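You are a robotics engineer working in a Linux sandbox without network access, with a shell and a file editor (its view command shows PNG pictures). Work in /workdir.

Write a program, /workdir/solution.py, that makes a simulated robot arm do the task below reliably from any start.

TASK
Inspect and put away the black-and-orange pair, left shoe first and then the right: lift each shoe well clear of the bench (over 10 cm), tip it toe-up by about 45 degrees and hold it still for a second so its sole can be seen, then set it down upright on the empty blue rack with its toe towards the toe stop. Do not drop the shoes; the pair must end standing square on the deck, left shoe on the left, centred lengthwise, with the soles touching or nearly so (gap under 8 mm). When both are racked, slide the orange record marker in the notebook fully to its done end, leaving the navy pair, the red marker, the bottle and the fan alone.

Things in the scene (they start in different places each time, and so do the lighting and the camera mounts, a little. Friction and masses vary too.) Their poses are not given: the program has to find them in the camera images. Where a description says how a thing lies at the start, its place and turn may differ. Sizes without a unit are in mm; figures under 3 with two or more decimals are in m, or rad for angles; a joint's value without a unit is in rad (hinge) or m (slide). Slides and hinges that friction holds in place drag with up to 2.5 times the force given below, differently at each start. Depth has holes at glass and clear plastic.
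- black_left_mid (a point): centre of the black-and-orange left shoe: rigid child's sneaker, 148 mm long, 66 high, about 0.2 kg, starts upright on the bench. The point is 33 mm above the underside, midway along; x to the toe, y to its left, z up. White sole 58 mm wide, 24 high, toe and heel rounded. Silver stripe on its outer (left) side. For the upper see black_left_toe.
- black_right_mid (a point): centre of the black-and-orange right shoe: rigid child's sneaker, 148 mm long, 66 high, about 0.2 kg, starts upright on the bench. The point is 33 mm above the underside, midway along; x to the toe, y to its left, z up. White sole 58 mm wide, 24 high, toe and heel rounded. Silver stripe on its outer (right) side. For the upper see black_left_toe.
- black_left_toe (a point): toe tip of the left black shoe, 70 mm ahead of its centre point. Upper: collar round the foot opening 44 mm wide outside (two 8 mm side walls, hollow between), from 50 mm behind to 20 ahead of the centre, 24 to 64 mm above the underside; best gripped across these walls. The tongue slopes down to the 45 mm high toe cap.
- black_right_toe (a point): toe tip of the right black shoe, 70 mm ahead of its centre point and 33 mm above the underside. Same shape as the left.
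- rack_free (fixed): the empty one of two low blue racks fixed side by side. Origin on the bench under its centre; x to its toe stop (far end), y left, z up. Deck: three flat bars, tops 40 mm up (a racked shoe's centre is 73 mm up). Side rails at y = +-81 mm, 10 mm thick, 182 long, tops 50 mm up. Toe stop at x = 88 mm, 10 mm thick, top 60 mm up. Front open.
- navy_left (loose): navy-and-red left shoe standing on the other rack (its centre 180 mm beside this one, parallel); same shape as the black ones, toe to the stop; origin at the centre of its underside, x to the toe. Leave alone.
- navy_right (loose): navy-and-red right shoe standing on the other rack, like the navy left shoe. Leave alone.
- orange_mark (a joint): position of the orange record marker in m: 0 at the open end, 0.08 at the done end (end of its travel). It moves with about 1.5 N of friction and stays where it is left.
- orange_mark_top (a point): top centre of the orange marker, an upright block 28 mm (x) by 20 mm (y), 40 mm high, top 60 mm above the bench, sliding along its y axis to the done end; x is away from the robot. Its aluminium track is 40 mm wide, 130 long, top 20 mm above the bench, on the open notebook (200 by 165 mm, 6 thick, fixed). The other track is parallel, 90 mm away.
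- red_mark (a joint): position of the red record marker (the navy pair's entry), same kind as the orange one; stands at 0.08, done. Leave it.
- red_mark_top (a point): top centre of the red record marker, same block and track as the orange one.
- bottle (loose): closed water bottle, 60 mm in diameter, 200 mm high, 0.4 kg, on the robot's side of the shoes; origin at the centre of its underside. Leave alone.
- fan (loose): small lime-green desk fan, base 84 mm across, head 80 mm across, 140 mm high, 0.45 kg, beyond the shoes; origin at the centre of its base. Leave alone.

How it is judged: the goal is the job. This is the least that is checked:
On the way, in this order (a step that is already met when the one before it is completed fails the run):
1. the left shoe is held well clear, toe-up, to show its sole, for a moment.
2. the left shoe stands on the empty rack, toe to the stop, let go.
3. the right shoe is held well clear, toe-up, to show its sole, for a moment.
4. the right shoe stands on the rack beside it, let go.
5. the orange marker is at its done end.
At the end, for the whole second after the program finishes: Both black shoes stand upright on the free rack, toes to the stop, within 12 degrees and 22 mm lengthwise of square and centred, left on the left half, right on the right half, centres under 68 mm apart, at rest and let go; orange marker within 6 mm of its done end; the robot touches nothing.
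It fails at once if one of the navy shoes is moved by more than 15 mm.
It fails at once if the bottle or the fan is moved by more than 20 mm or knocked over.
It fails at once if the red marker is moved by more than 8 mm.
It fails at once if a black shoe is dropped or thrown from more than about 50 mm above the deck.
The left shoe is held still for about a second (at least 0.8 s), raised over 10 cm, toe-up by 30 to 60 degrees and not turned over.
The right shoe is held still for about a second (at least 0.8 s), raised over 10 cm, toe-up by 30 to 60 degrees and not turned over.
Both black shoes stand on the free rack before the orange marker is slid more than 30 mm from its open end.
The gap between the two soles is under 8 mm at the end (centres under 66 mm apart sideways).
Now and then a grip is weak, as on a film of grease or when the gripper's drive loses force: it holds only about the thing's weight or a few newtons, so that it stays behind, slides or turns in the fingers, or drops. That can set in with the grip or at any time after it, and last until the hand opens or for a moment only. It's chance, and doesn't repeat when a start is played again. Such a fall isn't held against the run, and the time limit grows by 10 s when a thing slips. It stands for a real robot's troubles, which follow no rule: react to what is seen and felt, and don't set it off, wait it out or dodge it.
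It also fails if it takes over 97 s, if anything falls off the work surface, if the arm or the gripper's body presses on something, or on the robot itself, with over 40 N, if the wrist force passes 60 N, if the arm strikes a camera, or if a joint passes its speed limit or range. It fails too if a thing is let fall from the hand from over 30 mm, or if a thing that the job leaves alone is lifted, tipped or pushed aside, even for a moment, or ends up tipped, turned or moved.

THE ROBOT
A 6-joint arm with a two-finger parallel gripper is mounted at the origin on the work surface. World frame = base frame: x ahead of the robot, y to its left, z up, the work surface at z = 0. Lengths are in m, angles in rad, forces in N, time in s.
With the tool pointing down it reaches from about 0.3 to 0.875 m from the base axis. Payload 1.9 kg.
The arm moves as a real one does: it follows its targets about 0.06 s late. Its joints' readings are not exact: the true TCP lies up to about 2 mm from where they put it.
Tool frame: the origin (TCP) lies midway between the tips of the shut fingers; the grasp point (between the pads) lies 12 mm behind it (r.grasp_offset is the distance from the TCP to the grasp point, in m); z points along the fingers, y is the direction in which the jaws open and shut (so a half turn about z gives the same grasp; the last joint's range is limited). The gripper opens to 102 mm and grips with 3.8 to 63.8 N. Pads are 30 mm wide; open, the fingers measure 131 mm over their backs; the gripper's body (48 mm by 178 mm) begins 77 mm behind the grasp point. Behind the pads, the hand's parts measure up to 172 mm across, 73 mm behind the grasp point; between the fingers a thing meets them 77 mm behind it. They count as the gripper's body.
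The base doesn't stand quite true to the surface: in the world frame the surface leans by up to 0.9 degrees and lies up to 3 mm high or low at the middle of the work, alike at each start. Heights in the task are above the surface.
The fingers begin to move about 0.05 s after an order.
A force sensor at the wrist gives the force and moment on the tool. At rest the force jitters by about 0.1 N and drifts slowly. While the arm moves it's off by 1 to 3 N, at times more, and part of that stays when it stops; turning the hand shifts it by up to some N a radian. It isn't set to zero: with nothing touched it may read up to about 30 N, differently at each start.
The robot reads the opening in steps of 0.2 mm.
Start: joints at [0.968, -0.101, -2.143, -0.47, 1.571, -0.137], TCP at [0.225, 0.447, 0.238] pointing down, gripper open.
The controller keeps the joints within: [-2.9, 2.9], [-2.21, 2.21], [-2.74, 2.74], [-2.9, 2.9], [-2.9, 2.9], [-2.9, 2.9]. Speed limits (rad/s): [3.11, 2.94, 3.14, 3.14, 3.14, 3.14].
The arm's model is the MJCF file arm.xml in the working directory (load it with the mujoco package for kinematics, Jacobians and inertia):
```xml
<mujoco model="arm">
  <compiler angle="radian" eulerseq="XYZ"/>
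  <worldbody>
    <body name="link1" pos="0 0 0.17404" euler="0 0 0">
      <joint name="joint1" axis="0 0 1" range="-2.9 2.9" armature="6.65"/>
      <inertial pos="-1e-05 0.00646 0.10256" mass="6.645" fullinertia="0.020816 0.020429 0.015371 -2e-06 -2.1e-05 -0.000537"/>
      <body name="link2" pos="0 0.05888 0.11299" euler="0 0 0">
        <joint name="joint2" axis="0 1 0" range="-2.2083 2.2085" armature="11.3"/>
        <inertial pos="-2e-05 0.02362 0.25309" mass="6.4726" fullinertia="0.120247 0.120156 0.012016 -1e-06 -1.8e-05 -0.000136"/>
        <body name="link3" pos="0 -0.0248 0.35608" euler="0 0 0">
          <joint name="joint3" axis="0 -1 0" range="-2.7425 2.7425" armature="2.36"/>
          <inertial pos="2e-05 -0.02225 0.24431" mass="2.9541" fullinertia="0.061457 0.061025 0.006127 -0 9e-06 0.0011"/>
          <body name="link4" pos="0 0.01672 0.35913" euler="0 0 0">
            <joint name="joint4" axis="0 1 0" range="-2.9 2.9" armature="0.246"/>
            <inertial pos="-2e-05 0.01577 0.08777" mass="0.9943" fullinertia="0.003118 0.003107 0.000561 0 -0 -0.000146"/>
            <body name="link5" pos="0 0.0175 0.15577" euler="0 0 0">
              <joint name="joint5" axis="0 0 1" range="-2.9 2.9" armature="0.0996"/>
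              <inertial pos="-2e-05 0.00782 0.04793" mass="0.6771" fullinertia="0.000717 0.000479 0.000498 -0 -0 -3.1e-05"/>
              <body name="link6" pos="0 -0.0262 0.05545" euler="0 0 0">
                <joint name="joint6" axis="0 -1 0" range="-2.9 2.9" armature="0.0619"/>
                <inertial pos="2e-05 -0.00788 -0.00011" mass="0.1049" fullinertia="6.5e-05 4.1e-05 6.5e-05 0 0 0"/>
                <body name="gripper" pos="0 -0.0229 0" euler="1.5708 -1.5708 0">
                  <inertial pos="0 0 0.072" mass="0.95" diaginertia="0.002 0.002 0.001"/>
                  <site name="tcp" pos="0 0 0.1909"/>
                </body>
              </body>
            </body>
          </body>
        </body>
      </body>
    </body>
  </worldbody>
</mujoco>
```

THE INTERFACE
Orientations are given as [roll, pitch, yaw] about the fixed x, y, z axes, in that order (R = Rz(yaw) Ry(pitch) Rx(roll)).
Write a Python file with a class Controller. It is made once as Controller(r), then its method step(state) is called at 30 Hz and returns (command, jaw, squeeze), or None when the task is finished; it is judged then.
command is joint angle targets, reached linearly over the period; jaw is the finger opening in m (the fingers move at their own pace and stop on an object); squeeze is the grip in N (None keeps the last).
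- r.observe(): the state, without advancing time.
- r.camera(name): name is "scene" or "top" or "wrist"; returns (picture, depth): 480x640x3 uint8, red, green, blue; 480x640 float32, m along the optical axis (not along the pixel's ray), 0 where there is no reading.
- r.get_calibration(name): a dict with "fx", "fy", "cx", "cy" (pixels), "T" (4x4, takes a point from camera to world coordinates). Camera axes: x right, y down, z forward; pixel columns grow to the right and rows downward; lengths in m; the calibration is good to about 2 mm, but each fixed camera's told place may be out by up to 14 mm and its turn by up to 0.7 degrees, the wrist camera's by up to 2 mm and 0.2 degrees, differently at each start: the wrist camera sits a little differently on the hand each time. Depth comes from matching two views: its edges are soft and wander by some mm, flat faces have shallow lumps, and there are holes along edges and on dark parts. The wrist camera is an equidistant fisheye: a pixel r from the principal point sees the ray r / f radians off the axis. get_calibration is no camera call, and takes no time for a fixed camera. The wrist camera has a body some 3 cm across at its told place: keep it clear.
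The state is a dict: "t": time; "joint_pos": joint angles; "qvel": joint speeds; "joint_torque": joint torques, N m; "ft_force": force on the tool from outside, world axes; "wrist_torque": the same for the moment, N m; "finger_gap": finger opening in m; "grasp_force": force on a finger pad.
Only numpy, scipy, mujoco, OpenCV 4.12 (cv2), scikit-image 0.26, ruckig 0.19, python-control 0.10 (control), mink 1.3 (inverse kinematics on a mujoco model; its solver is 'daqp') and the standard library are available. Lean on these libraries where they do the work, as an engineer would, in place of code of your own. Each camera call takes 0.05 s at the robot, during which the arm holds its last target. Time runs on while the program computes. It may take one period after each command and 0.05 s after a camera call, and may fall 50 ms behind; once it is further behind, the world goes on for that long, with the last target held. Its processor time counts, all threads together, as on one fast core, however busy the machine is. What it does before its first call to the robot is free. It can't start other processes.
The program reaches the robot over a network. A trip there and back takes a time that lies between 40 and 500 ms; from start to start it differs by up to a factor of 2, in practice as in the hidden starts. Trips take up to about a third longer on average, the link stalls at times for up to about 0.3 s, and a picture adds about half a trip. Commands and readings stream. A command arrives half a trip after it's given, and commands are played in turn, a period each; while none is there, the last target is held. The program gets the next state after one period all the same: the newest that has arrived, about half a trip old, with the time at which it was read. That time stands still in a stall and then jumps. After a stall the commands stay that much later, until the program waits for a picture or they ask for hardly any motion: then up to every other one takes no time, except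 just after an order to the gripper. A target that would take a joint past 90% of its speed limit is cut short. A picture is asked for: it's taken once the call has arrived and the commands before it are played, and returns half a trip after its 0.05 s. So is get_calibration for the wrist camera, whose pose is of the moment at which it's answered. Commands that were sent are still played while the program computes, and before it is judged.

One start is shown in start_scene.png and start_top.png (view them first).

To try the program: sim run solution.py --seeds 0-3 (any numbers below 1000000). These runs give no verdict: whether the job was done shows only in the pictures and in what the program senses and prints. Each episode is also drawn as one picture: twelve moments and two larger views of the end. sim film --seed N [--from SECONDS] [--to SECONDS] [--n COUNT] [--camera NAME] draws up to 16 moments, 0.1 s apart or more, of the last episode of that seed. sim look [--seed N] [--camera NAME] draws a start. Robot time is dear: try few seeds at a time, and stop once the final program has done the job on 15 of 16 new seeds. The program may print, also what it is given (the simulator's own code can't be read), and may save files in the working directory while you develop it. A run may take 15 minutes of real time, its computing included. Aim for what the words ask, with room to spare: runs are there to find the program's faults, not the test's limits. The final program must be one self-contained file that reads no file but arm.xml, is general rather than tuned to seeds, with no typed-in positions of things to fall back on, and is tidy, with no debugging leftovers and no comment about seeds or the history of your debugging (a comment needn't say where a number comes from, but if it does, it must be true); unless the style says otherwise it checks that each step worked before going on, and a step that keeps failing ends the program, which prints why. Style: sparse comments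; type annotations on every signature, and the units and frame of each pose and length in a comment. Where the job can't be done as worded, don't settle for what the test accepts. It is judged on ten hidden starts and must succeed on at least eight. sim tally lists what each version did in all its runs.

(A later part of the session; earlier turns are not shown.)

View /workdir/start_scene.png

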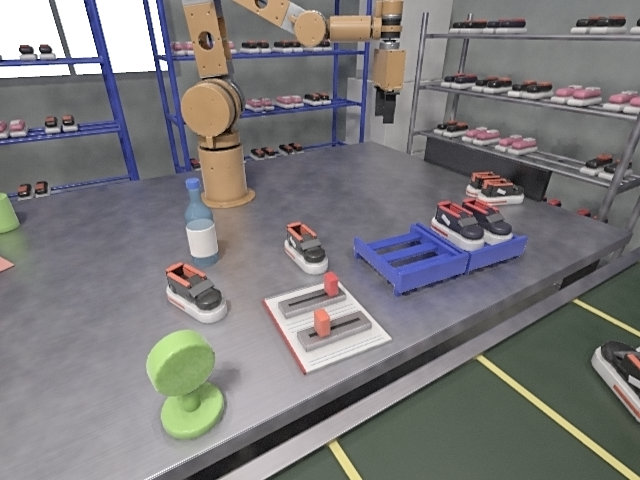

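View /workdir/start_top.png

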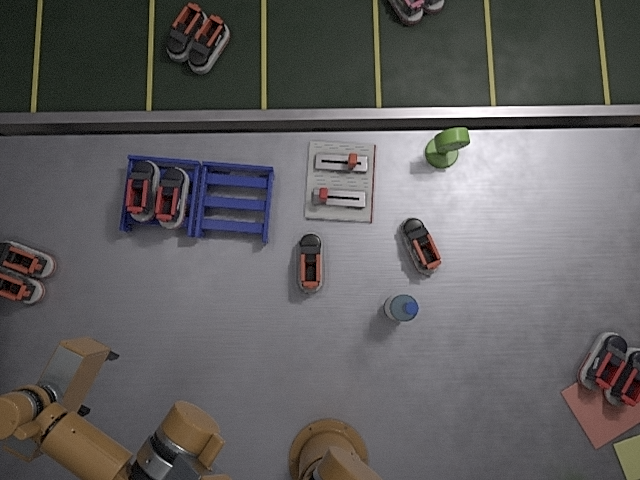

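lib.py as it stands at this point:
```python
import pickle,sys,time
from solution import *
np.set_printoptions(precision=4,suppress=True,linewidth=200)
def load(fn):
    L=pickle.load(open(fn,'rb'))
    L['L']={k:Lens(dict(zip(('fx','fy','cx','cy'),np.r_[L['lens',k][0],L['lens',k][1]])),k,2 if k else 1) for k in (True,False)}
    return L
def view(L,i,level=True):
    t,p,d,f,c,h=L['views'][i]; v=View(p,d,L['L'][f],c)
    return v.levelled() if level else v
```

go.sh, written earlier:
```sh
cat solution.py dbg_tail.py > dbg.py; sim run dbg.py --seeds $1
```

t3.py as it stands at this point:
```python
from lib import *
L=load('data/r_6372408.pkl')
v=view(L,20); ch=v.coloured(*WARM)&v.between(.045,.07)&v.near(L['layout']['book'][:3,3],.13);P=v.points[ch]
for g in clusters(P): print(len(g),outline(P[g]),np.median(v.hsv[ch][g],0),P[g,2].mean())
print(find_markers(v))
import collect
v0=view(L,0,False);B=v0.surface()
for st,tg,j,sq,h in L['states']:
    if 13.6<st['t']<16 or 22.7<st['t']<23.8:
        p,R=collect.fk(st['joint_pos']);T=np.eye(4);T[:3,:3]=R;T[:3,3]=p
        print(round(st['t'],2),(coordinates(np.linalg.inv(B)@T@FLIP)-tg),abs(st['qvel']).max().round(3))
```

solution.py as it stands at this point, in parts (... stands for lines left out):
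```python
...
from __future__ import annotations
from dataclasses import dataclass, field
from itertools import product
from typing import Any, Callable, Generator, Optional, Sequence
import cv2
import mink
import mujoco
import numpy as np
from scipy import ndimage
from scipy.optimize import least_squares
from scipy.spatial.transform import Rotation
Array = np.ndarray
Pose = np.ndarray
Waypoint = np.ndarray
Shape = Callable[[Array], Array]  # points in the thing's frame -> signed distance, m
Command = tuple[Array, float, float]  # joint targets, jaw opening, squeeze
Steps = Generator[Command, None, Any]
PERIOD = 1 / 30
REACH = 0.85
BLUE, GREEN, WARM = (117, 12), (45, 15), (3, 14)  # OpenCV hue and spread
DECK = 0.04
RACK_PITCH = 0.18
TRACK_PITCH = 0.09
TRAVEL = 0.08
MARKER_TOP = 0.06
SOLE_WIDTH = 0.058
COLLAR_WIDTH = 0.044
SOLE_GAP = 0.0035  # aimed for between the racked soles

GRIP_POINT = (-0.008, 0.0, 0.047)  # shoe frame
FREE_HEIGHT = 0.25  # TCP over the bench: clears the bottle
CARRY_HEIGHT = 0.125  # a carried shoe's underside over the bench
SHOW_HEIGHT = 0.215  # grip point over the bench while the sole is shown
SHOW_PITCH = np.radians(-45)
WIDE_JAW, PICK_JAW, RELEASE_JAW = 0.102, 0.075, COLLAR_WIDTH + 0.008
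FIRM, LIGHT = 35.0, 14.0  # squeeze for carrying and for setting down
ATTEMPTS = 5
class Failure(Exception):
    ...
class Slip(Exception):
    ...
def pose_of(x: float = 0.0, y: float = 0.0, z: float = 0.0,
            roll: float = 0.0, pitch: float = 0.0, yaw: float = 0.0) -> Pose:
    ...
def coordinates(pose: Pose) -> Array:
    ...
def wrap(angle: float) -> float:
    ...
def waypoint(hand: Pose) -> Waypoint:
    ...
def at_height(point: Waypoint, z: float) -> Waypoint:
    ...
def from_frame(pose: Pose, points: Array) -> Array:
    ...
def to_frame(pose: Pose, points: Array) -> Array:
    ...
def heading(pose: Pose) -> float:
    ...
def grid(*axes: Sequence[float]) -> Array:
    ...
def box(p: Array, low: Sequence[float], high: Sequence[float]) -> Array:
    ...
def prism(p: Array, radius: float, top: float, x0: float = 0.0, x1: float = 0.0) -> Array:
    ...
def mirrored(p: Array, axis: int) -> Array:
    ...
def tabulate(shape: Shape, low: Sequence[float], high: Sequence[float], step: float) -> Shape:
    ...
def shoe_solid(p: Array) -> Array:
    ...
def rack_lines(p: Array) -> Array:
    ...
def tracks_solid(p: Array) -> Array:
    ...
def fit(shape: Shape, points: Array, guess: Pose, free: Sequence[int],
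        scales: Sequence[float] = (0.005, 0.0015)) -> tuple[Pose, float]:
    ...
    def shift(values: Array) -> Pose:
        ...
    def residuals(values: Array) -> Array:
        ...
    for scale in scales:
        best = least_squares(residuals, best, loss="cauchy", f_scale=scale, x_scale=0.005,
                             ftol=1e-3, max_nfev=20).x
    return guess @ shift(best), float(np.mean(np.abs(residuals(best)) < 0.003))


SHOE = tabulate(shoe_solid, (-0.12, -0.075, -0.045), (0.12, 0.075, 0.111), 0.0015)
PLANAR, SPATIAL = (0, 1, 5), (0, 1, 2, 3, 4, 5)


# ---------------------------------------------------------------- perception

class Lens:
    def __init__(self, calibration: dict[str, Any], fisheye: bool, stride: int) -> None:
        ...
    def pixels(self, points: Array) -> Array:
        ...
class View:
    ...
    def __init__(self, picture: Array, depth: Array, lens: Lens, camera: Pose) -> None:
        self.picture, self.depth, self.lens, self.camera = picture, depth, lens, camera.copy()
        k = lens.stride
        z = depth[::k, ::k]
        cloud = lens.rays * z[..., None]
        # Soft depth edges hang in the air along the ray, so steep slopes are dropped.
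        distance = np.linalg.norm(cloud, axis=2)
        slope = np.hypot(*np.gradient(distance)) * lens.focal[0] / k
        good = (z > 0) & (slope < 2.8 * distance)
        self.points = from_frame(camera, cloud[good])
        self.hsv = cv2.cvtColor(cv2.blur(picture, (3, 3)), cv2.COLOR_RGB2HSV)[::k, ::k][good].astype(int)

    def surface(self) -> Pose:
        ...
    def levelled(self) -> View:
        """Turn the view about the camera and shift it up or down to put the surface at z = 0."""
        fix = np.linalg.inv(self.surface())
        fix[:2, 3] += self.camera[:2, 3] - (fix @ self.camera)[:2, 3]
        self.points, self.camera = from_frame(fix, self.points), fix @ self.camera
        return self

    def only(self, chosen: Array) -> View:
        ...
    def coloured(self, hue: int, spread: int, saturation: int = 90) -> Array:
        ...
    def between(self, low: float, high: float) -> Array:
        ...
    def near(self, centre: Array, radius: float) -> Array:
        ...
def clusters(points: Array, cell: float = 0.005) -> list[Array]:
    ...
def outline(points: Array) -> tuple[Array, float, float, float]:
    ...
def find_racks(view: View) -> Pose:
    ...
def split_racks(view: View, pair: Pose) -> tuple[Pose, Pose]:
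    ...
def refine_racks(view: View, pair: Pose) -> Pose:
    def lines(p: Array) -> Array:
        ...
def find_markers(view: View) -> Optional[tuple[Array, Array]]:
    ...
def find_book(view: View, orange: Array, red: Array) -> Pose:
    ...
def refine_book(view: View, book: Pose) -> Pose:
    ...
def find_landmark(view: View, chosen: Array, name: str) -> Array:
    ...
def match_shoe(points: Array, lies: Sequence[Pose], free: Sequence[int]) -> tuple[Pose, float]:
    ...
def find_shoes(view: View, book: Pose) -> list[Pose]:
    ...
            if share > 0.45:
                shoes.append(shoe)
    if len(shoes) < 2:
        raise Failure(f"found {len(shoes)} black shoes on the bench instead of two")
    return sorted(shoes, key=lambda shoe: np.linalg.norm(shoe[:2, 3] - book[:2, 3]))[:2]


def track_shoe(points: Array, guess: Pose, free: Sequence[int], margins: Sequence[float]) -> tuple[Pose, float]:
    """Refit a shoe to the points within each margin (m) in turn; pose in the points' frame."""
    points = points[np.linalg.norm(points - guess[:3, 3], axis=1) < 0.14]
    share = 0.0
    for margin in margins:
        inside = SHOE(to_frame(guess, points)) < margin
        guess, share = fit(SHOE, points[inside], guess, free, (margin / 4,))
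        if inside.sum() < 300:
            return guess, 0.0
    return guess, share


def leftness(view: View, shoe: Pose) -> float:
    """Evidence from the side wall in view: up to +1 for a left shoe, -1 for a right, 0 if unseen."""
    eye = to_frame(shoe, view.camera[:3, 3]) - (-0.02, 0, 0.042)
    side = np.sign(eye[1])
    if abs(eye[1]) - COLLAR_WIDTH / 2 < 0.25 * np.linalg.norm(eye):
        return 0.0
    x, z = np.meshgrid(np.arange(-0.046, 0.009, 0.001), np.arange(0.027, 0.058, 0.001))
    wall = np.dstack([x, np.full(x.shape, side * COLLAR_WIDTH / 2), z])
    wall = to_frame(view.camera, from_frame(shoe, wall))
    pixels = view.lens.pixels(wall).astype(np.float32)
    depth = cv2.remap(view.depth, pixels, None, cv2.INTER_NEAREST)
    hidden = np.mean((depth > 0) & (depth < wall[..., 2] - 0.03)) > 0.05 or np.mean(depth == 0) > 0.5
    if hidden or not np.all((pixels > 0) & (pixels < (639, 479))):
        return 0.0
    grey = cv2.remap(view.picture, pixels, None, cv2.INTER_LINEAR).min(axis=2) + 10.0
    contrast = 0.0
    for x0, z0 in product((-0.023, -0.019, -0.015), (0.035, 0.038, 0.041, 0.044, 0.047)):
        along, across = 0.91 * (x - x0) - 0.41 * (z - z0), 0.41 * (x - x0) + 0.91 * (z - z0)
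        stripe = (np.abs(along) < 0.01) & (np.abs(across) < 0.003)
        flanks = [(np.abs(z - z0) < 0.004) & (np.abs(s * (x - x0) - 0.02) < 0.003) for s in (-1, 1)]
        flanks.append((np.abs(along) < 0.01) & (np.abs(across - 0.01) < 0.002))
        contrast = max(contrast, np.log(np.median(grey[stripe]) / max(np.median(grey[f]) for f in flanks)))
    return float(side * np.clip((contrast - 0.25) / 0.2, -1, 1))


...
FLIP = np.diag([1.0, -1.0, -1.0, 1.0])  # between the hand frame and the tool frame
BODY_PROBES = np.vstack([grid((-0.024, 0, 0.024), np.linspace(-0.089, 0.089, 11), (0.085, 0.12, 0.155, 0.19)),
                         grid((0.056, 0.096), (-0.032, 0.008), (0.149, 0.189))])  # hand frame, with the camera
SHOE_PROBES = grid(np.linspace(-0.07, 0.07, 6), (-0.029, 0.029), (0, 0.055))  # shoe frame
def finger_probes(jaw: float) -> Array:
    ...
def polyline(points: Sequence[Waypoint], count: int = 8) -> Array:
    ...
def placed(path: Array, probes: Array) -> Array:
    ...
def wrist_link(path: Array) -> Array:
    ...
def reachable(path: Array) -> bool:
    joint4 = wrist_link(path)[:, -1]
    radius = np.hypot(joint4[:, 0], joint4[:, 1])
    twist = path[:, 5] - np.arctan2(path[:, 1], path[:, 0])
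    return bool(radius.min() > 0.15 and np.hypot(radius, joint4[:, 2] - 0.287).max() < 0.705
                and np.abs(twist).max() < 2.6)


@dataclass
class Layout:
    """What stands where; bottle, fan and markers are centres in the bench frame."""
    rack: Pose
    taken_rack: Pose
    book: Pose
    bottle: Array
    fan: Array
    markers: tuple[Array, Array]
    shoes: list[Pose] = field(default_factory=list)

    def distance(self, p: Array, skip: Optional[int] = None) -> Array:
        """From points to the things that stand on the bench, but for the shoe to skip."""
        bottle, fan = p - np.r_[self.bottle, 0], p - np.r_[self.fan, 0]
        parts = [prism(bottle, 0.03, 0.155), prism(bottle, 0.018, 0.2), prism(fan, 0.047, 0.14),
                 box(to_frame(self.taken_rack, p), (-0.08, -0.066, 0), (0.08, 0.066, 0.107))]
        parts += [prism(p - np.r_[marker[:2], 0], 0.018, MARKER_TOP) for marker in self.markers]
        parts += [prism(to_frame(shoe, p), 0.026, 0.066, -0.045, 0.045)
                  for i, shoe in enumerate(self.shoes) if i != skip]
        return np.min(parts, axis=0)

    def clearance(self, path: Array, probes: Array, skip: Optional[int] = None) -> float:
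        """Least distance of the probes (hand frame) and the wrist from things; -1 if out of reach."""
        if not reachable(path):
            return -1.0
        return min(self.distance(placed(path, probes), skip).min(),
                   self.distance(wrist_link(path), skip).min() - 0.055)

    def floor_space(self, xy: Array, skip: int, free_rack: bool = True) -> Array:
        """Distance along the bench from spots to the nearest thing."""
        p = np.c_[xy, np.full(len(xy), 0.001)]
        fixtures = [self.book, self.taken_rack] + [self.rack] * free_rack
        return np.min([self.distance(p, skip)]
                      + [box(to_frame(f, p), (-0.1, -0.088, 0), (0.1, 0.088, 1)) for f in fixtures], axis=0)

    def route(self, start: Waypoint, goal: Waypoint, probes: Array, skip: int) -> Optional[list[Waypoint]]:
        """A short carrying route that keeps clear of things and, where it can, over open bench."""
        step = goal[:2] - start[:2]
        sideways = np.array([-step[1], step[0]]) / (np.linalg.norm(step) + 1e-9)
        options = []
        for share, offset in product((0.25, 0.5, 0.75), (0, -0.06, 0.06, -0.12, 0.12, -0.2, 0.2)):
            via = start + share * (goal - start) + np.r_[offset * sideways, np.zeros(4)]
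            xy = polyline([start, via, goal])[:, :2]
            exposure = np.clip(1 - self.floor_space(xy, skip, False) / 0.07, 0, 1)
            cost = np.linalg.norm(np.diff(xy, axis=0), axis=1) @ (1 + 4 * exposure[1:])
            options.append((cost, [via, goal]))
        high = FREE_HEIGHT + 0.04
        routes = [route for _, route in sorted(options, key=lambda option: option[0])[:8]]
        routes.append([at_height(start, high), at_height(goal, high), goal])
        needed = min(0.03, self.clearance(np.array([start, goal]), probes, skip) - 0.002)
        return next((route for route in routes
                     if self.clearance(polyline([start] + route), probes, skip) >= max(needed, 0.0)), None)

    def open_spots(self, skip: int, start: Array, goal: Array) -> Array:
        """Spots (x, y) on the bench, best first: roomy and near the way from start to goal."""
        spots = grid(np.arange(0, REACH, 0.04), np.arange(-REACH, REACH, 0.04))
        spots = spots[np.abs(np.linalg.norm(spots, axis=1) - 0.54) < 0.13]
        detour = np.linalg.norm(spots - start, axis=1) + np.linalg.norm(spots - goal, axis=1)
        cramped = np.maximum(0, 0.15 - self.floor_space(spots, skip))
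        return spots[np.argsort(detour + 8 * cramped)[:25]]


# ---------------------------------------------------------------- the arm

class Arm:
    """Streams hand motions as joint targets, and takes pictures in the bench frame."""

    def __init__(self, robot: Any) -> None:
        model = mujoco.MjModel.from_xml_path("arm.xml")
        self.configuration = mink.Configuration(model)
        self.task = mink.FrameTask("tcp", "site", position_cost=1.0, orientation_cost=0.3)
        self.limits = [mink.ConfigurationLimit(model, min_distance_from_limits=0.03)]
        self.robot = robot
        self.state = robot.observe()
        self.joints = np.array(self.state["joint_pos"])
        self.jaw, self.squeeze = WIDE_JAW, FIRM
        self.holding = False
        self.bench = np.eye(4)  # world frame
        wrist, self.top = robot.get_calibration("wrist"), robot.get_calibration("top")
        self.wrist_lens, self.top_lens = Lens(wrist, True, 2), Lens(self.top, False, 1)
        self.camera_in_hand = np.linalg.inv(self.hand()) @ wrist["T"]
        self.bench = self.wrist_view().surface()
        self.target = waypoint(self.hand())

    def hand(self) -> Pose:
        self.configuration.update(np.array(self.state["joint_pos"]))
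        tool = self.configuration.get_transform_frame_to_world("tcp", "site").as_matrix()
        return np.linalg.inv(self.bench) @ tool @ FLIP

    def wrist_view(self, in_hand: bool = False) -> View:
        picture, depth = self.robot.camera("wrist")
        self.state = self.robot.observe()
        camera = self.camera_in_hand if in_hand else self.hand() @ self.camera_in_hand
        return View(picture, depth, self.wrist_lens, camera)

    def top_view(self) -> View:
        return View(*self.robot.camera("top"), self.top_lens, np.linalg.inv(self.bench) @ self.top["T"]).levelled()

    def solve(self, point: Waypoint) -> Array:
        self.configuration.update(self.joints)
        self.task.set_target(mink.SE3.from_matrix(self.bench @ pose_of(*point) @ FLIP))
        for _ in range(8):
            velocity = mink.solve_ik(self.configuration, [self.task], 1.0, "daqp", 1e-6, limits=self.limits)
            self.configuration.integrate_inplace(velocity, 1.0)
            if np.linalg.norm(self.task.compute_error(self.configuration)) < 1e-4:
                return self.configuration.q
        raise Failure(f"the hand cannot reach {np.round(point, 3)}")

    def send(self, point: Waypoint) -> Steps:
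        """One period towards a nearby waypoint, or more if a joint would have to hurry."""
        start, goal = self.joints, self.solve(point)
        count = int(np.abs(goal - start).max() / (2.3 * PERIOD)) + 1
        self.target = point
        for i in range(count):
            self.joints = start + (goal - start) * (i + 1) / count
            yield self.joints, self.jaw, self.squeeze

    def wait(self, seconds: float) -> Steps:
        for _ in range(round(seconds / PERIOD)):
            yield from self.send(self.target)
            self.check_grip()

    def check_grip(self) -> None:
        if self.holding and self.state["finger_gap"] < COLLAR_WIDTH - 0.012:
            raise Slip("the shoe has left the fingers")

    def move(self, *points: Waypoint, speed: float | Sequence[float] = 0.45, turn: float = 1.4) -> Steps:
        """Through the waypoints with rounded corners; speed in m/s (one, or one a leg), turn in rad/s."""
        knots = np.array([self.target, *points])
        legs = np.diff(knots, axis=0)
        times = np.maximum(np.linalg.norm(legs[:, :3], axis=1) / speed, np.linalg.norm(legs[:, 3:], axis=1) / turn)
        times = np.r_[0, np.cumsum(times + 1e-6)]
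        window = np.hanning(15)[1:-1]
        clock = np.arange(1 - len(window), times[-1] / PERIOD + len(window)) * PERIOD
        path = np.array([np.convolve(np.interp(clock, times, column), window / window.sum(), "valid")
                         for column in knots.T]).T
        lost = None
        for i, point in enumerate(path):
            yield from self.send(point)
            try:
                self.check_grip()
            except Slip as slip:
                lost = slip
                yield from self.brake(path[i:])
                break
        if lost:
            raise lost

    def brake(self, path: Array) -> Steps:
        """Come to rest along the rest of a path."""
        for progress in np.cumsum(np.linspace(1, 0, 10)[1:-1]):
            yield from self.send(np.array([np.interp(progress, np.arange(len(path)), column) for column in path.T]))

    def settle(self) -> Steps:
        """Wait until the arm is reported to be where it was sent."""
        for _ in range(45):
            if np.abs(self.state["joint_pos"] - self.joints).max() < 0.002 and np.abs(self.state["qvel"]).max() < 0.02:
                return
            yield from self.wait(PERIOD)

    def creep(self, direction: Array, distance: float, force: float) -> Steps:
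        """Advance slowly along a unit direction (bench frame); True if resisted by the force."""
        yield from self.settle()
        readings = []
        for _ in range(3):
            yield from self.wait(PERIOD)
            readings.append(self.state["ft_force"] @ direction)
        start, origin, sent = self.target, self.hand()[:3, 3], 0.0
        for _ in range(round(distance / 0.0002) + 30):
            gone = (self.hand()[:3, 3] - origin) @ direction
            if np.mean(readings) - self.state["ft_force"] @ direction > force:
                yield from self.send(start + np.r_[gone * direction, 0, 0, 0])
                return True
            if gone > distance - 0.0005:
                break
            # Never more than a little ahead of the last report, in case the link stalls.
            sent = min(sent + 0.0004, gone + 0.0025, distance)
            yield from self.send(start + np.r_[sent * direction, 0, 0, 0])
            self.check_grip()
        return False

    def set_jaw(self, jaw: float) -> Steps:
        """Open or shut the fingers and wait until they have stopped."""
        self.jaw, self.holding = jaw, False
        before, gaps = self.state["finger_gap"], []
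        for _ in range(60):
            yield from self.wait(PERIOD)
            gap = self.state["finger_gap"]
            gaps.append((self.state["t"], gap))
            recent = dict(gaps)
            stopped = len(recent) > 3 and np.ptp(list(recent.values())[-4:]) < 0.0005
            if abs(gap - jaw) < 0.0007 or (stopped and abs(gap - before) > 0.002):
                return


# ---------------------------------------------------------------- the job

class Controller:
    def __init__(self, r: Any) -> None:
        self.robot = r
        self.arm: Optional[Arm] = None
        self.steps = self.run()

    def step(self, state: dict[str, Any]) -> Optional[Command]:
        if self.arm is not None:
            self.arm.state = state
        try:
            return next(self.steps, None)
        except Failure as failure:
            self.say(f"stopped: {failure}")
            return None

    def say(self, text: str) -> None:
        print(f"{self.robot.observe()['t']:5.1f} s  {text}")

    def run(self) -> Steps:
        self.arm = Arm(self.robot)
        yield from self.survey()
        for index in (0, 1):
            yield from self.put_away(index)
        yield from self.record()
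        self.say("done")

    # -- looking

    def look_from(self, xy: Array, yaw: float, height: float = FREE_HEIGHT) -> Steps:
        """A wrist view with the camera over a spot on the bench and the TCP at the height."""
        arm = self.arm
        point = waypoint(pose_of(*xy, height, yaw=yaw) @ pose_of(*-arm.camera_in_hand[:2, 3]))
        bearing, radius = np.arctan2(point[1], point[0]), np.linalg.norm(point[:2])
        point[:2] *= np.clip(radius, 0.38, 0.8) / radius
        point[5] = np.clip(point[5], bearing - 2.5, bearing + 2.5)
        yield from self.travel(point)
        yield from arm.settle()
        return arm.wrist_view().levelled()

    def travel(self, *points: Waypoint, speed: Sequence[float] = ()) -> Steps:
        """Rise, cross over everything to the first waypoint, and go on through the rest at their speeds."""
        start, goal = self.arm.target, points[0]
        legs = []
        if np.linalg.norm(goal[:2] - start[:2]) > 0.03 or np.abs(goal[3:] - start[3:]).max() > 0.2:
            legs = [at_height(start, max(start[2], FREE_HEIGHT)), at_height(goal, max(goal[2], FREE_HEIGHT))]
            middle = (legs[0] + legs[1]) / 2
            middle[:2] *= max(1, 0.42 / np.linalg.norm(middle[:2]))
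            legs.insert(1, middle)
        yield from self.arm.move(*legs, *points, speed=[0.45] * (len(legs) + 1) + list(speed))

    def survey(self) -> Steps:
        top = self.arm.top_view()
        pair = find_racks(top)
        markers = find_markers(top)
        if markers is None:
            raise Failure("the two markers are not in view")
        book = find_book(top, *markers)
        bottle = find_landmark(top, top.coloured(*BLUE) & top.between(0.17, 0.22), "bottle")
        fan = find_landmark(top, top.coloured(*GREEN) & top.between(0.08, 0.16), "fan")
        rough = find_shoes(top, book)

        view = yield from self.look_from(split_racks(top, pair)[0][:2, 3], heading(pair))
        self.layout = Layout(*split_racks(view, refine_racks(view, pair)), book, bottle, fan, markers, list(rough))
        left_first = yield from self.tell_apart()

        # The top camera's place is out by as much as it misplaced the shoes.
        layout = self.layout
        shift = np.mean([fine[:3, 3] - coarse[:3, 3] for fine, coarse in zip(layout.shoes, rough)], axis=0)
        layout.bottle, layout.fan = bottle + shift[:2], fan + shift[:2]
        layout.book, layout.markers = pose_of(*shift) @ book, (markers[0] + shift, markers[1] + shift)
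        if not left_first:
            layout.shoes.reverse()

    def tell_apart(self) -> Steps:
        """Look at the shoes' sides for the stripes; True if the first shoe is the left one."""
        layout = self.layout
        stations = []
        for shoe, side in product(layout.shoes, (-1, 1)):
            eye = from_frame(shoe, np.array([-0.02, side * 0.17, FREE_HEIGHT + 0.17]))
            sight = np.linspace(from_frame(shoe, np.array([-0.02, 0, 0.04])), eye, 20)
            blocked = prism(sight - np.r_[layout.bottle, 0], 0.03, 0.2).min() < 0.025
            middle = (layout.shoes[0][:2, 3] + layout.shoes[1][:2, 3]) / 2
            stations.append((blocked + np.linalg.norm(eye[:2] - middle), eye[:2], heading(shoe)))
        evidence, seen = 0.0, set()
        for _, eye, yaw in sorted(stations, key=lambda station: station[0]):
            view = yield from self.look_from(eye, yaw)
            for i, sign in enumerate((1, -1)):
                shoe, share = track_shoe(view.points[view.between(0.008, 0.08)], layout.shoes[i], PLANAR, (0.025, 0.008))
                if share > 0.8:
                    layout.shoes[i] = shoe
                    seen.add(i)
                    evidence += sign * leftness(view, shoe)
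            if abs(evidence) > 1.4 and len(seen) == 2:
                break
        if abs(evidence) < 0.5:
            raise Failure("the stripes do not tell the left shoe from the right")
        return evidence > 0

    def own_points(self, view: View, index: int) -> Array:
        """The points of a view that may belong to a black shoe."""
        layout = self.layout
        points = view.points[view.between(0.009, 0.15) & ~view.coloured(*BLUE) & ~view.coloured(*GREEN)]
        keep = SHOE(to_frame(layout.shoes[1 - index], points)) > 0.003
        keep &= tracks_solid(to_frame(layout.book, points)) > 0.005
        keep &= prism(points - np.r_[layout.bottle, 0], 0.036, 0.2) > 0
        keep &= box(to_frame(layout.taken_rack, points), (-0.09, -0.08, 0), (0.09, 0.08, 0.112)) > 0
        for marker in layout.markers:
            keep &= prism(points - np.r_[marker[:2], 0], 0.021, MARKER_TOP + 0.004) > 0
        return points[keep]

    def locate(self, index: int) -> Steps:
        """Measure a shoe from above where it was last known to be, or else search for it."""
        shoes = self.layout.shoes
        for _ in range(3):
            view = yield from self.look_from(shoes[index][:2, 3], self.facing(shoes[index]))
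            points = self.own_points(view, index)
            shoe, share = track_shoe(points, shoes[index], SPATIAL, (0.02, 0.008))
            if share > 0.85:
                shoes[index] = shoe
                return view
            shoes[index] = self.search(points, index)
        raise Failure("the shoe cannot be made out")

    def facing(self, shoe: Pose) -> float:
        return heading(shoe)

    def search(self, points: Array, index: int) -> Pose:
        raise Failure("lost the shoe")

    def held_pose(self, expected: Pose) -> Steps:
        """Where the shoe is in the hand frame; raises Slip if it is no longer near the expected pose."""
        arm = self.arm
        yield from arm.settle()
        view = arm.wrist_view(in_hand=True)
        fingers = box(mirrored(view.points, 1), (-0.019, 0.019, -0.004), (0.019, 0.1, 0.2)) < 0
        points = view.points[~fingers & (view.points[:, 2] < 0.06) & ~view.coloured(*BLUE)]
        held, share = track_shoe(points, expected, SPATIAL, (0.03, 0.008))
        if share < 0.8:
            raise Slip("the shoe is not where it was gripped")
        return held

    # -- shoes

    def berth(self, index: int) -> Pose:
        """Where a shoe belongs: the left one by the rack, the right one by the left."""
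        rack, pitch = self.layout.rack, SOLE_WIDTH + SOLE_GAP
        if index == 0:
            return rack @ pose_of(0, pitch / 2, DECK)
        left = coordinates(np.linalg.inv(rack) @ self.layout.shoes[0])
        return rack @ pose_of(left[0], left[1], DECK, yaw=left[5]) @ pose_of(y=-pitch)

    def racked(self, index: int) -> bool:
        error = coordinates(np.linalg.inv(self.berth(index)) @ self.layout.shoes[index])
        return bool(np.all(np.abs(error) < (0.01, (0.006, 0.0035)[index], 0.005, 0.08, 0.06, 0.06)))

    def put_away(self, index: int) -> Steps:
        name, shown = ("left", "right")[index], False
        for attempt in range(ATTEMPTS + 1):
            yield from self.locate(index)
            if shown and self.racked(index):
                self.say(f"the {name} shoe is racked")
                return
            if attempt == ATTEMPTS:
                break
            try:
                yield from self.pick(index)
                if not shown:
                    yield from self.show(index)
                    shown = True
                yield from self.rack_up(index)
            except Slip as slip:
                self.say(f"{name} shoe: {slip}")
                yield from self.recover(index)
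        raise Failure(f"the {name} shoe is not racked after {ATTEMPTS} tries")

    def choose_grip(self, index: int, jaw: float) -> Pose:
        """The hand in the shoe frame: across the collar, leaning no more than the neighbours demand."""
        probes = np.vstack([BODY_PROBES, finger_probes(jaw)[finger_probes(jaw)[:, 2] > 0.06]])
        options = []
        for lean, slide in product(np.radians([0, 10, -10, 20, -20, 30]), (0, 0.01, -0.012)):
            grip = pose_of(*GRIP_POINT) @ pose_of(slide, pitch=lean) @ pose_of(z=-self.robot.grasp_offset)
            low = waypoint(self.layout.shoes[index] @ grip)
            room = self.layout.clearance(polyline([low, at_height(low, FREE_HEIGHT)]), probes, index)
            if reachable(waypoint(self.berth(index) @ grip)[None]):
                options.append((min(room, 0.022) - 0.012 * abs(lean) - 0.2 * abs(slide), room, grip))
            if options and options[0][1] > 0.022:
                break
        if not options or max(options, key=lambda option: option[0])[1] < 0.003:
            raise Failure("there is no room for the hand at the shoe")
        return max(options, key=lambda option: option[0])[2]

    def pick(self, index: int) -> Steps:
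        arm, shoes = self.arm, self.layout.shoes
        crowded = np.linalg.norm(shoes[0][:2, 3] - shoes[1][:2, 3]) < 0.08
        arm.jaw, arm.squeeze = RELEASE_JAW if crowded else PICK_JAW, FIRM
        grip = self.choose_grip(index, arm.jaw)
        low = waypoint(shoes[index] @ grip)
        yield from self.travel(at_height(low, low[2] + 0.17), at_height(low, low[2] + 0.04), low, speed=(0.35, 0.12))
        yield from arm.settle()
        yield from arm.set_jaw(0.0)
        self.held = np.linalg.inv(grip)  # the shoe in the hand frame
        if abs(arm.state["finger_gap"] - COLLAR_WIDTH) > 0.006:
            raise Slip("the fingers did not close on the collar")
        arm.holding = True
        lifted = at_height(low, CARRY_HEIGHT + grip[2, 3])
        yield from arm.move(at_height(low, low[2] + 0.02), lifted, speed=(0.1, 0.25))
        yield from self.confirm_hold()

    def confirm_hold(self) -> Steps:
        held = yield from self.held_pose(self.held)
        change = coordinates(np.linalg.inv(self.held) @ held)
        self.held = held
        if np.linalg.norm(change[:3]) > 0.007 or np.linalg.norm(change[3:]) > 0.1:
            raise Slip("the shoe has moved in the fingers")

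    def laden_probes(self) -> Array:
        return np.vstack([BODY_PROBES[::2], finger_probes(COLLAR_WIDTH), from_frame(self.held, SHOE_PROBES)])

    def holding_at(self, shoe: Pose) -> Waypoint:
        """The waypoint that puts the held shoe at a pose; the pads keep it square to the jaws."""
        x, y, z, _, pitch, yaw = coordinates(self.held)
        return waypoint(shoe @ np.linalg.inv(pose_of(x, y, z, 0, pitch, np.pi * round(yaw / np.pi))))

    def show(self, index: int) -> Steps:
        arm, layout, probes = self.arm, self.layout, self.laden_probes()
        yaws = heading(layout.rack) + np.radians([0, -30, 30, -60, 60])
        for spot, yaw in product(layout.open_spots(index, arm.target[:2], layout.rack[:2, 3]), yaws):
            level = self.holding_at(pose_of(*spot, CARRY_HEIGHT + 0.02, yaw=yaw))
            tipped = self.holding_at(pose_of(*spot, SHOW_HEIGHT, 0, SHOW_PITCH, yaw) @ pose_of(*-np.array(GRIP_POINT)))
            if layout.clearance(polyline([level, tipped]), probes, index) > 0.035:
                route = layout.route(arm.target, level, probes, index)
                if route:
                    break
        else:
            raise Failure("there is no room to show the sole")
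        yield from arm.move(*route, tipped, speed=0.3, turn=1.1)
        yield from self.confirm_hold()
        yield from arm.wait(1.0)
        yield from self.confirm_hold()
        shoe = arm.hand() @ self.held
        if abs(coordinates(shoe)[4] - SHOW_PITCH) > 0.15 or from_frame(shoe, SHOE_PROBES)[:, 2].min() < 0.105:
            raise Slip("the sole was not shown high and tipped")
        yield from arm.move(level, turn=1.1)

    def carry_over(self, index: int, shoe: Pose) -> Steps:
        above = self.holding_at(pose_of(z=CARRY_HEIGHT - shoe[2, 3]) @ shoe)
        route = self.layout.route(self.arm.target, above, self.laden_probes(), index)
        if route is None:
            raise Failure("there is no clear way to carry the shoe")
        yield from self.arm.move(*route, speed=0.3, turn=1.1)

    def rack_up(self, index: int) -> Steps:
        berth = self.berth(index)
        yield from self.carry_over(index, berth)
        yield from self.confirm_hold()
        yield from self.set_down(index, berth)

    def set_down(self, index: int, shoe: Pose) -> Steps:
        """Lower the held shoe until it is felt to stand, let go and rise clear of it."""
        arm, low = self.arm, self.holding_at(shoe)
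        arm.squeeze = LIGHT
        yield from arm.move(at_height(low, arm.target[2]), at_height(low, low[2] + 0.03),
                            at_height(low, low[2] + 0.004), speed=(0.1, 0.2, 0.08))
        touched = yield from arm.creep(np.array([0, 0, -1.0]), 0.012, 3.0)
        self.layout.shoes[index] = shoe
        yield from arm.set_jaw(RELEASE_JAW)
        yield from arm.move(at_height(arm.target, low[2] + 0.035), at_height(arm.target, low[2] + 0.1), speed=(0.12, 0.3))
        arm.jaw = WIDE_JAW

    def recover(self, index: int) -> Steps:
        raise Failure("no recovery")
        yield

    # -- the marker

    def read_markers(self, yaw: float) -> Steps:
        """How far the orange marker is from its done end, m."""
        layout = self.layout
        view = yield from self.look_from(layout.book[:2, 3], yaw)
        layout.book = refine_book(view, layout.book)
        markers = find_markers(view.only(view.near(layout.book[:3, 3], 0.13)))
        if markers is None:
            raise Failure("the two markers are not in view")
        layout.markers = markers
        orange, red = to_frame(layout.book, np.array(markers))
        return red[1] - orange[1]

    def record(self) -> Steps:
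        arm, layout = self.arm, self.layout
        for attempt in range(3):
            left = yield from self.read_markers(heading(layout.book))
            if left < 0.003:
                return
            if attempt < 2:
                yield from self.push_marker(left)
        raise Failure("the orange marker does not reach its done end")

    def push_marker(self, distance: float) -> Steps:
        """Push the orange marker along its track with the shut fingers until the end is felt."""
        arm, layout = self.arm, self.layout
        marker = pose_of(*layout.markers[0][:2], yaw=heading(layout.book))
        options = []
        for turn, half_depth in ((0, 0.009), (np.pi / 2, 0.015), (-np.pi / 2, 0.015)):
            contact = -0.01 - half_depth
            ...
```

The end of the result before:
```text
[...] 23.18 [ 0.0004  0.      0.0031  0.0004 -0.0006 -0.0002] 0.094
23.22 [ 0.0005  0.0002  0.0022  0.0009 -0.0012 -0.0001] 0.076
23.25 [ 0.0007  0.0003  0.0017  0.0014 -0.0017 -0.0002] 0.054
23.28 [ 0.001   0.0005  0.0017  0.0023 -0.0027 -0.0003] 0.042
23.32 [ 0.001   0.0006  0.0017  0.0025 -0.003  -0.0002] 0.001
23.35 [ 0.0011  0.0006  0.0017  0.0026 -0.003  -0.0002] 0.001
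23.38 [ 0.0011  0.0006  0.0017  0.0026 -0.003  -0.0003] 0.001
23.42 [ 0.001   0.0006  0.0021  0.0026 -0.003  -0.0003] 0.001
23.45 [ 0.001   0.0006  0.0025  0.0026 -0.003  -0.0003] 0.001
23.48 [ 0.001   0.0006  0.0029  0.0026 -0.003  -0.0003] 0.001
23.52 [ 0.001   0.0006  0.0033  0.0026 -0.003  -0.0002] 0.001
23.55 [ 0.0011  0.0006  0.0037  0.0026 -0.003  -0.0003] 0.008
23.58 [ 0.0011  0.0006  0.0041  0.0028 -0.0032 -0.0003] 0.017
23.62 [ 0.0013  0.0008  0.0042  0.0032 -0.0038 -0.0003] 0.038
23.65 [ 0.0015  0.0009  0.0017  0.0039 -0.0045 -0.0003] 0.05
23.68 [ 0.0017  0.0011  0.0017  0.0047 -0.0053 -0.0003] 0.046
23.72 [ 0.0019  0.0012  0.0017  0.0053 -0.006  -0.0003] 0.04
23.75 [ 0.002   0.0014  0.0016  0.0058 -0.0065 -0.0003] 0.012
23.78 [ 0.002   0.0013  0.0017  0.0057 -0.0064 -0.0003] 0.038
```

```bash
cd /workdir; python - <<'E'
s=open('solution.py').read()
def rep(a,b):
    global s
    assert s.count(a)==1,(s.count(a),a); s=s.replace(a,b)
def span(a,b,new):
    global s
    i=s.index(a);j=s.index(b,i); s=s[:i]+new+s[j:]
rep('''fix @ self.camera
        return self
''','''fix @ self.camera
        return self.only(self.points[:, 2] < FREE_HEIGHT - 0.025)  # without the robot
''')
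rep('''        self.hsv = cv2.cvtColor(cv2.blur(picture, (3, 3)), cv2.COLOR_RGB2HSV)[::k, ::k][good].astype(int)
''','''        self.hsv = cv2.cvtColor(cv2.blur(picture, (3, 3)), cv2.COLOR_RGB2HSV)[::k, ::k][good].astype(int)
''')
rep('def leftness(','''def square_up(view: View, shoe: Pose, rear: float = -0.045, turn: bool = True) -> Pose:
    """Correct a shoe's side position and heading on the outer edges of its orange collar.

    The collar is read from x = rear (m, shoe frame) forwards; colour edges are sharper than depth.
    """
    x, y = np.meshgrid(np.arange(rear, 0.0125, 0.002), np.arange(-0.03, 0.0301, 0.00025), indexing="ij")
    top = from_frame(shoe, np.dstack([x, y, np.full(x.shape, 0.063)]))
    pixels = view.lens.pixels(to_frame(view.camera, top)).astype(np.float32)
    colour = cv2.remap(view.picture, pixels, None, cv2.INTER_LINEAR).astype(float)
    redness = ndimage.gaussian_filter(colour[..., 0] - colour[..., 2], (0.7, 1))
    edges = []
    for half in (redness[:, 120:], redness[:, 120::-1]):
        peak = half.max(axis=1, keepdims=True)
        if np.median(peak) < 20:
            return shoe
        edges.append(0.03 - 0.00025 * np.argmax((half > peak / 2)[:, ::-1], axis=1))
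    good = np.abs(edges[0] + edges[1] - COLLAR_WIDTH) < 0.004
    if good.mean() < 0.6:
        return shoe
    middle = (edges[0] - edges[1])[good] / 2
    slope, offset = np.polyfit(x[good, 0], middle, 1) if turn else (0.0, np.median(middle))
    return shoe @ pose_of(y=offset, yaw=slope)


def leftness(''')
rep("max() < 0.002 and np.abs(self.state[\"qvel\"]).max() < 0.02","max() < 0.012 and np.abs(self.state[\"qvel\"]).max() < 0.015")
open('solution.py','w').write(s)
E
cat > t3.py <<'E'
from lib import *
L=load('data/r_6372408.pkl')
ev=[e for e in L['ev'] if e[1]=='track_shoe']
for i,v in enumerate(L['views']):
  for e in ev:
    if abs(e[0]-v[0])<1e-6:
        p=pose_of(*e[2][0]); held=abs(p[0,3])<.1; V=view(L,i,not held)
        c=coordinates(p)
        if held: p=pose_of(c[0],0,c[2],0,c[4],0); q=square_up(V,p,-.01,False)
        else: p=pose_of(*c[:3],yaw=c[5]); q=square_up(V,square_up(V,p))
        print(i,c,coordinates(q))
print(find_markers(view(L,20)))
E
python t3.py
```

```text
3 [ 0.528  -0.171   0.      0.      0.     -0.1693] [ 0.5279 -0.1713  0.      0.      0.     -0.1495]
3 [0.4589 0.0707 0.     0.     0.     0.7441] [0.458  0.0717 0.     0.     0.     0.74  ]
4 [ 0.5286 -0.1692  0.      0.      0.     -0.1576] [ 0.5285 -0.17    0.      0.      0.     -0.1504]
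4 [0.459  0.0729 0.     0.     0.     0.7454] [0.4587 0.0732 0.     0.     0.     0.7379]
5 [ 0.5276 -0.1664  0.0004  0.0023  0.0047 -0.1206] [ 0.5274 -0.1686  0.0004  0.      0.     -0.1476]
6 [-0.0048  0.0013 -0.034  -0.0012  0.0199  0.0306] [-0.0048  0.0008 -0.034   0.      0.0199  0.    ]
7 [-0.0044  0.0012 -0.0342  0.0026  0.0144  0.0301] [-0.0044  0.0006 -0.0342  0.      0.0144  0.    ]
8 [-0.0049  0.0008 -0.034   0.0009  0.0198  0.0419] [-0.0049  0.0006 -0.034   0.      0.0198  0.    ]
9 [-0.0041  0.0007 -0.0343 -0.0049  0.0151  0.0226] [-0.0041  0.0009 -0.0343  0.      0.0151  0.    ]
10 [ 0.5179  0.4922  0.0404 -0.0109  0.0088 -0.1423] [ 0.5181  0.4932  0.0404  0.      0.     -0.0824]
11 [ 0.0075  0.0013 -0.0353  0.0085  0.0024  0.0659] [ 0.0075  0.001  -0.0353  0.      0.0024  0.    ]
12 [ 0.0078  0.0018 -0.0353  0.0096  0.0057  0.0859] [ 0.0078  0.0009 -0.0353  0.      0.0057  0.    ]
13 [ 0.5169  0.4904  0.0404 -0.0112  0.0097 -0.0945] [ 0.517   0.4918  0.0404  0.      0.     -0.0598]
14 [ 0.458   0.0716  0.0003 -0.0046  0.0007  0.7272] [0.4588 0.0707 0.0003 0.     0.     0.7389]
15 [ 0.0067  0.0013 -0.0349  0.0096  0.0114  0.0305] [ 0.0067  0.0005 -0.0349  0.      0.0114  0.    ]
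16 [ 0.0066  0.0016 -0.0347  0.0102  0.0116  0.0246] [ 0.0066  0.0005 -0.0347  0.      0.0116  0.    ]
17 [ 0.0066  0.0016 -0.0349  0.0079  0.0104  0.0321] [ 0.0066  0.0005 -0.0349  0.      0.0104  0.    ]
18 [ 0.0067  0.0016 -0.0349  0.0076  0.0097  0.0341] [ 0.0067  0.0005 -0.0349  0.      0.0097  0.    ]
19 [ 0.5115  0.4285  0.0405 -0.0107  0.0046 -0.1348] [ 0.5116  0.4294  0.0405  0.      0.     -0.0972]
(array([ 0.5925, -0.0423,  0.06  ]), array([0.6822, 0.027 , 0.06  ]))
```

```bash
cd /workdir; cat > ed.py <<'E'
s=open('solution.py').read()
def rep(a,b):
    global s
    assert s.count(a)==1,(s.count(a),a); s=s.replace(a,b)
def span(a,b,new):
    global s
    assert s.count(a)==1,(s.count(a),a)
    i=s.index(a);j=s.index(b,i); s=s[:i]+new+s[j:]
def save(): open('solution.py','w').write(s)
E
cat > e1.py <<'E'
from ed import *
rep('''PLANAR, SPATIAL = (0, 1, 5), (0, 1, 2, 3, 4, 5)''','''PLANAR, IN_JAWS, SPATIAL = (0, 1, 5), (0, 1, 2, 4), (0, 1, 2, 3, 4, 5)
# A shoe at rest on a level surface: upright, on either side, upside down.
LIES = [np.eye(4), pose_of(0, 0.033, 0.033, roll=1.74), pose_of(0, -0.033, 0.033, roll=-1.74),
        pose_of(z=0.066, roll=np.pi)]''')
span('    def locate(self','    # -- shoes','''    def locate(self, index: int) -> Steps:
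        """Measure a shoe from above where it was last known to be, or else search for it."""
        shoes = self.layout.shoes
        for attempt in range(4):
            bearing = np.arctan2(shoes[index][1, 3], shoes[index][0, 3])
            yaw = bearing + wrap(2 * (heading(shoes[index]) - bearing)) / 2
            view = yield from self.look_from(from_frame(shoes[index], SHOE_MIDDLE)[:2], yaw)
            points = self.own_points(view, index)
            shoe, share = track_shoe(points, shoes[index], SPATIAL, (0.02, 0.008))
            if share > 0.9:
                shoes[index] = square_up(view, square_up(view, flat(shoe))) if shoe[2, 2] > 0.997 else shoe
                return
            found = self.search(points, index)
            if found is None:
                yield from self.travel(self.home)
                found = self.search(self.own_points(self.arm.top_view(), index), index)
            if found is not None:
                shoes[index] = found
        raise Failure("the shoe cannot be found")

    def search(self, points: Array, index: int) -> Optional[Pose]:
        """The shoe-shaped group of points nearest to where the shoe was lost."""
        last = self.layout.shoes[index][:2, 3]
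        points = points[(points[:, 2] > 0.018) & (np.linalg.norm(points[:, :2], axis=1) < REACH + 0.08)]
        groups = [points[group] for group in clusters(points, 0.006) if len(group) > 200]
        for group in sorted(groups, key=lambda group: np.linalg.norm(group[:, :2].mean(axis=0) - last))[:3]:
            _, length, width, _ = outline(group)
            if 0.08 < length < 0.18 and width < 0.1:
                raised = pose_of(z=max(0.0, np.percentile(group[:, 2], 90) - 0.064))
                shoe, share = match_shoe(group, [raised @ lie for lie in LIES], SPATIAL)
                if share > 0.6:
                    return shoe
        return None

    def held_pose(self, swings: Sequence[float] = (0.0,)) -> Steps:
        """The shoe in the hand frame, sought at these turns about the pads from where it was; None if unseen."""
        arm = self.arm
        yield from arm.settle()
        view = arm.wrist_view(in_hand=True)
        fingers = box(mirrored(view.points, 1), (-0.019, 0.019, -0.004), (0.019, 0.1, 0.2)) < 0
        between = (np.abs(view.points[:, 1]) < 0.032) & (view.points[:, 2] < 0.07)
        points = view.points[between & ~fingers & ~view.coloured(*BLUE)]
        points = points[from_frame(arm.hand(), points)[:, 2] > 0.009]
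        pads = pose_of(z=self.robot.grasp_offset)
        guesses = [pads @ pose_of(pitch=swing) @ np.linalg.inv(pads) @ self.held for swing in swings]
        results = [track_shoe(points, guess, IN_JAWS, (0.04, 0.008)) for guess in guesses]
        held, share = max(results, key=lambda result: result[1])
        return square_up(view, held, -0.01, False) if share > 0.85 else None

''')
rep('''def grid(''','''def flat(pose: Pose) -> Pose:
    return pose_of(*pose[:3, 3], yaw=heading(pose))


def grid(''')
rep('''GRIP_POINT =''','''SHOE_MIDDLE = np.array([0.0, 0.0, 0.033])  # shoe frame
GRIP_POINT =''')
rep('''        self.arm = Arm(self.robot)
''','''        self.arm = Arm(self.robot)
        self.home = at_height(self.arm.target, FREE_HEIGHT)
''')
rep('''        return rack @ pose_of(left[0], left[1], DECK, yaw=left[5]) @ pose_of(y=-pitch)''','''        return rack @ pose_of(left[0], left[1] - pitch, DECK)''')
rep("0.005, 0.08, 0.06, 0.06","0.005, 0.08, 0.06, 0.05")
span('    def confirm_hold','    def laden_probes','''    def confirm_hold(self) -> Steps:
        held = yield from self.held_pose()
        if held is None:
            raise Slip("the shoe is not where it was gripped")
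        change = coordinates(np.linalg.inv(self.gripped) @ held)
        self.held = held
        if np.linalg.norm(change[:3]) > 0.008 or abs(change[4]) > 0.12:
            raise Slip("the shoe has moved in the fingers")

''')
rep("self.held = np.linalg.inv(grip)  #","self.held = self.gripped = np.linalg.inv(grip)  #")
span('''        """The waypoint that puts the held shoe''','    def show','''        """The waypoint that puts the held shoe at a pose."""
        return waypoint(shoe @ np.linalg.inv(self.held))

''')
rep('''at_height(low, low[2] + 0.004), speed=(0.1, 0.2, 0.08))
        touched = yield from arm.creep(np.array([0, 0, -1.0]), 0.012, 3.0)''','''at_height(low, low[2] + 0.007), speed=(0.1, 0.2, 0.07))
        touched = yield from arm.creep(np.array([0, 0, -1.0]), 0.016, 2.5)''')
span('    def recover','    # -- the marker','''    def recover(self, index: int) -> Steps:
        """After a slip, put down whatever is still held, so that the shoe can be gripped afresh."""
        arm, layout = self.arm, self.layout
        layout.shoes[index] = flat(arm.hand() @ self.held)
        layout.shoes[index][2, 3] = 0.0
        try:
            if arm.holding:
                arm.check_grip()
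                yield from self.put_down(index)
                return
        except Slip as slip:
            self.say(str(slip))
            layout.shoes[index][:2, 3] = arm.hand()[:2, 3]
        yield from arm.set_jaw(max(RELEASE_JAW, arm.state["finger_gap"] + 0.008))
        yield from arm.move(at_height(arm.target, max(arm.target[2], 0.16)), speed=0.25)
        arm.jaw = WIDE_JAW

    def put_down(self, index: int) -> Steps:
        """Stand a shoe that has shifted in the fingers on the nearest place that takes it."""
        arm, layout = self.arm, self.layout
        place = layout.shoes[index]
        if np.linalg.norm(place[:2, 3] - self.berth(index)[:2, 3]) < 0.05:
            place = self.berth(index)
        self.held = self.gripped
        yield from arm.move(self.holding_at(pose_of(z=0.085 - place[2, 3] / 2) @ place), speed=0.25, turn=1.1)
        held = yield from self.held_pose((0.0, -0.5, 0.5, -1.0, 1.0))
        self.held = self.gripped if held is None else held
        yield from self.set_down(index, place)

''')
rep('''        yield from arm.move(at_height(low, arm.target[2]), at_height''','''        yield from arm.move(at_height(low, max(arm.target[2], low[2] + 0.03)), at_height''')
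save()
E
python e1.py; sh go.sh 0-3
```

```text
seed 0: ran (13.78 s, 0.11 s of it while the program computed)
  peaks (forces smoothed over 0.04 s; joint_speed as a share of its limit): {'wrist_N': 5.08, 'joint_speed': 0.68}
  printed:
     12.4 s  stopped: the hand cannot reach [ 0.443 -0.092  0.199  0.    -0.599 -0.618]
    data/r_6611468.pkl
seed 1: ran (49.18 s, 0.18 s of it while the program computed)
  peaks (forces smoothed over 0.04 s; joint_speed as a share of its limit): {'wrist_N': 10.02, 'joint_speed': 0.64}
  printed:
     22.5 s  the left shoe is racked
     40.1 s  the right shoe is racked
     47.8 s  done
    data/r_6665093.pkl
seed 2: ran (49.77 s, 0.11 s of it while the program computed)
  peaks (forces smoothed over 0.04 s; joint_speed as a share of its limit): {'wrist_N': 12.21, 'joint_speed': 0.68}
  printed:
     23.4 s  the left shoe is racked
     40.4 s  the right shoe is racked
     48.4 s  done
    data/r_6667168.pkl
seed 3: ran (50.25 s, 0.06 s of it while the program computed)
  peaks (forces smoothed over 0.04 s; joint_speed as a share of its limit): {'wrist_N': 13.23, 'joint_speed': 0.67}
  printed:
     22.1 s  the left shoe is racked
     38.8 s  the right shoe is racked
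     48.9 s  done
    data/r_6668453.pkl
seed 0 drawn, picture: /workdir/pics/film_6_0.png
seed 1 drawn, picture: /workdir/pics/film_6_1.png
seed 2 drawn, picture: /workdir/pics/film_6_2.png
seed 3 drawn, picture: /workdir/pics/film_6_3.png
4 run
```

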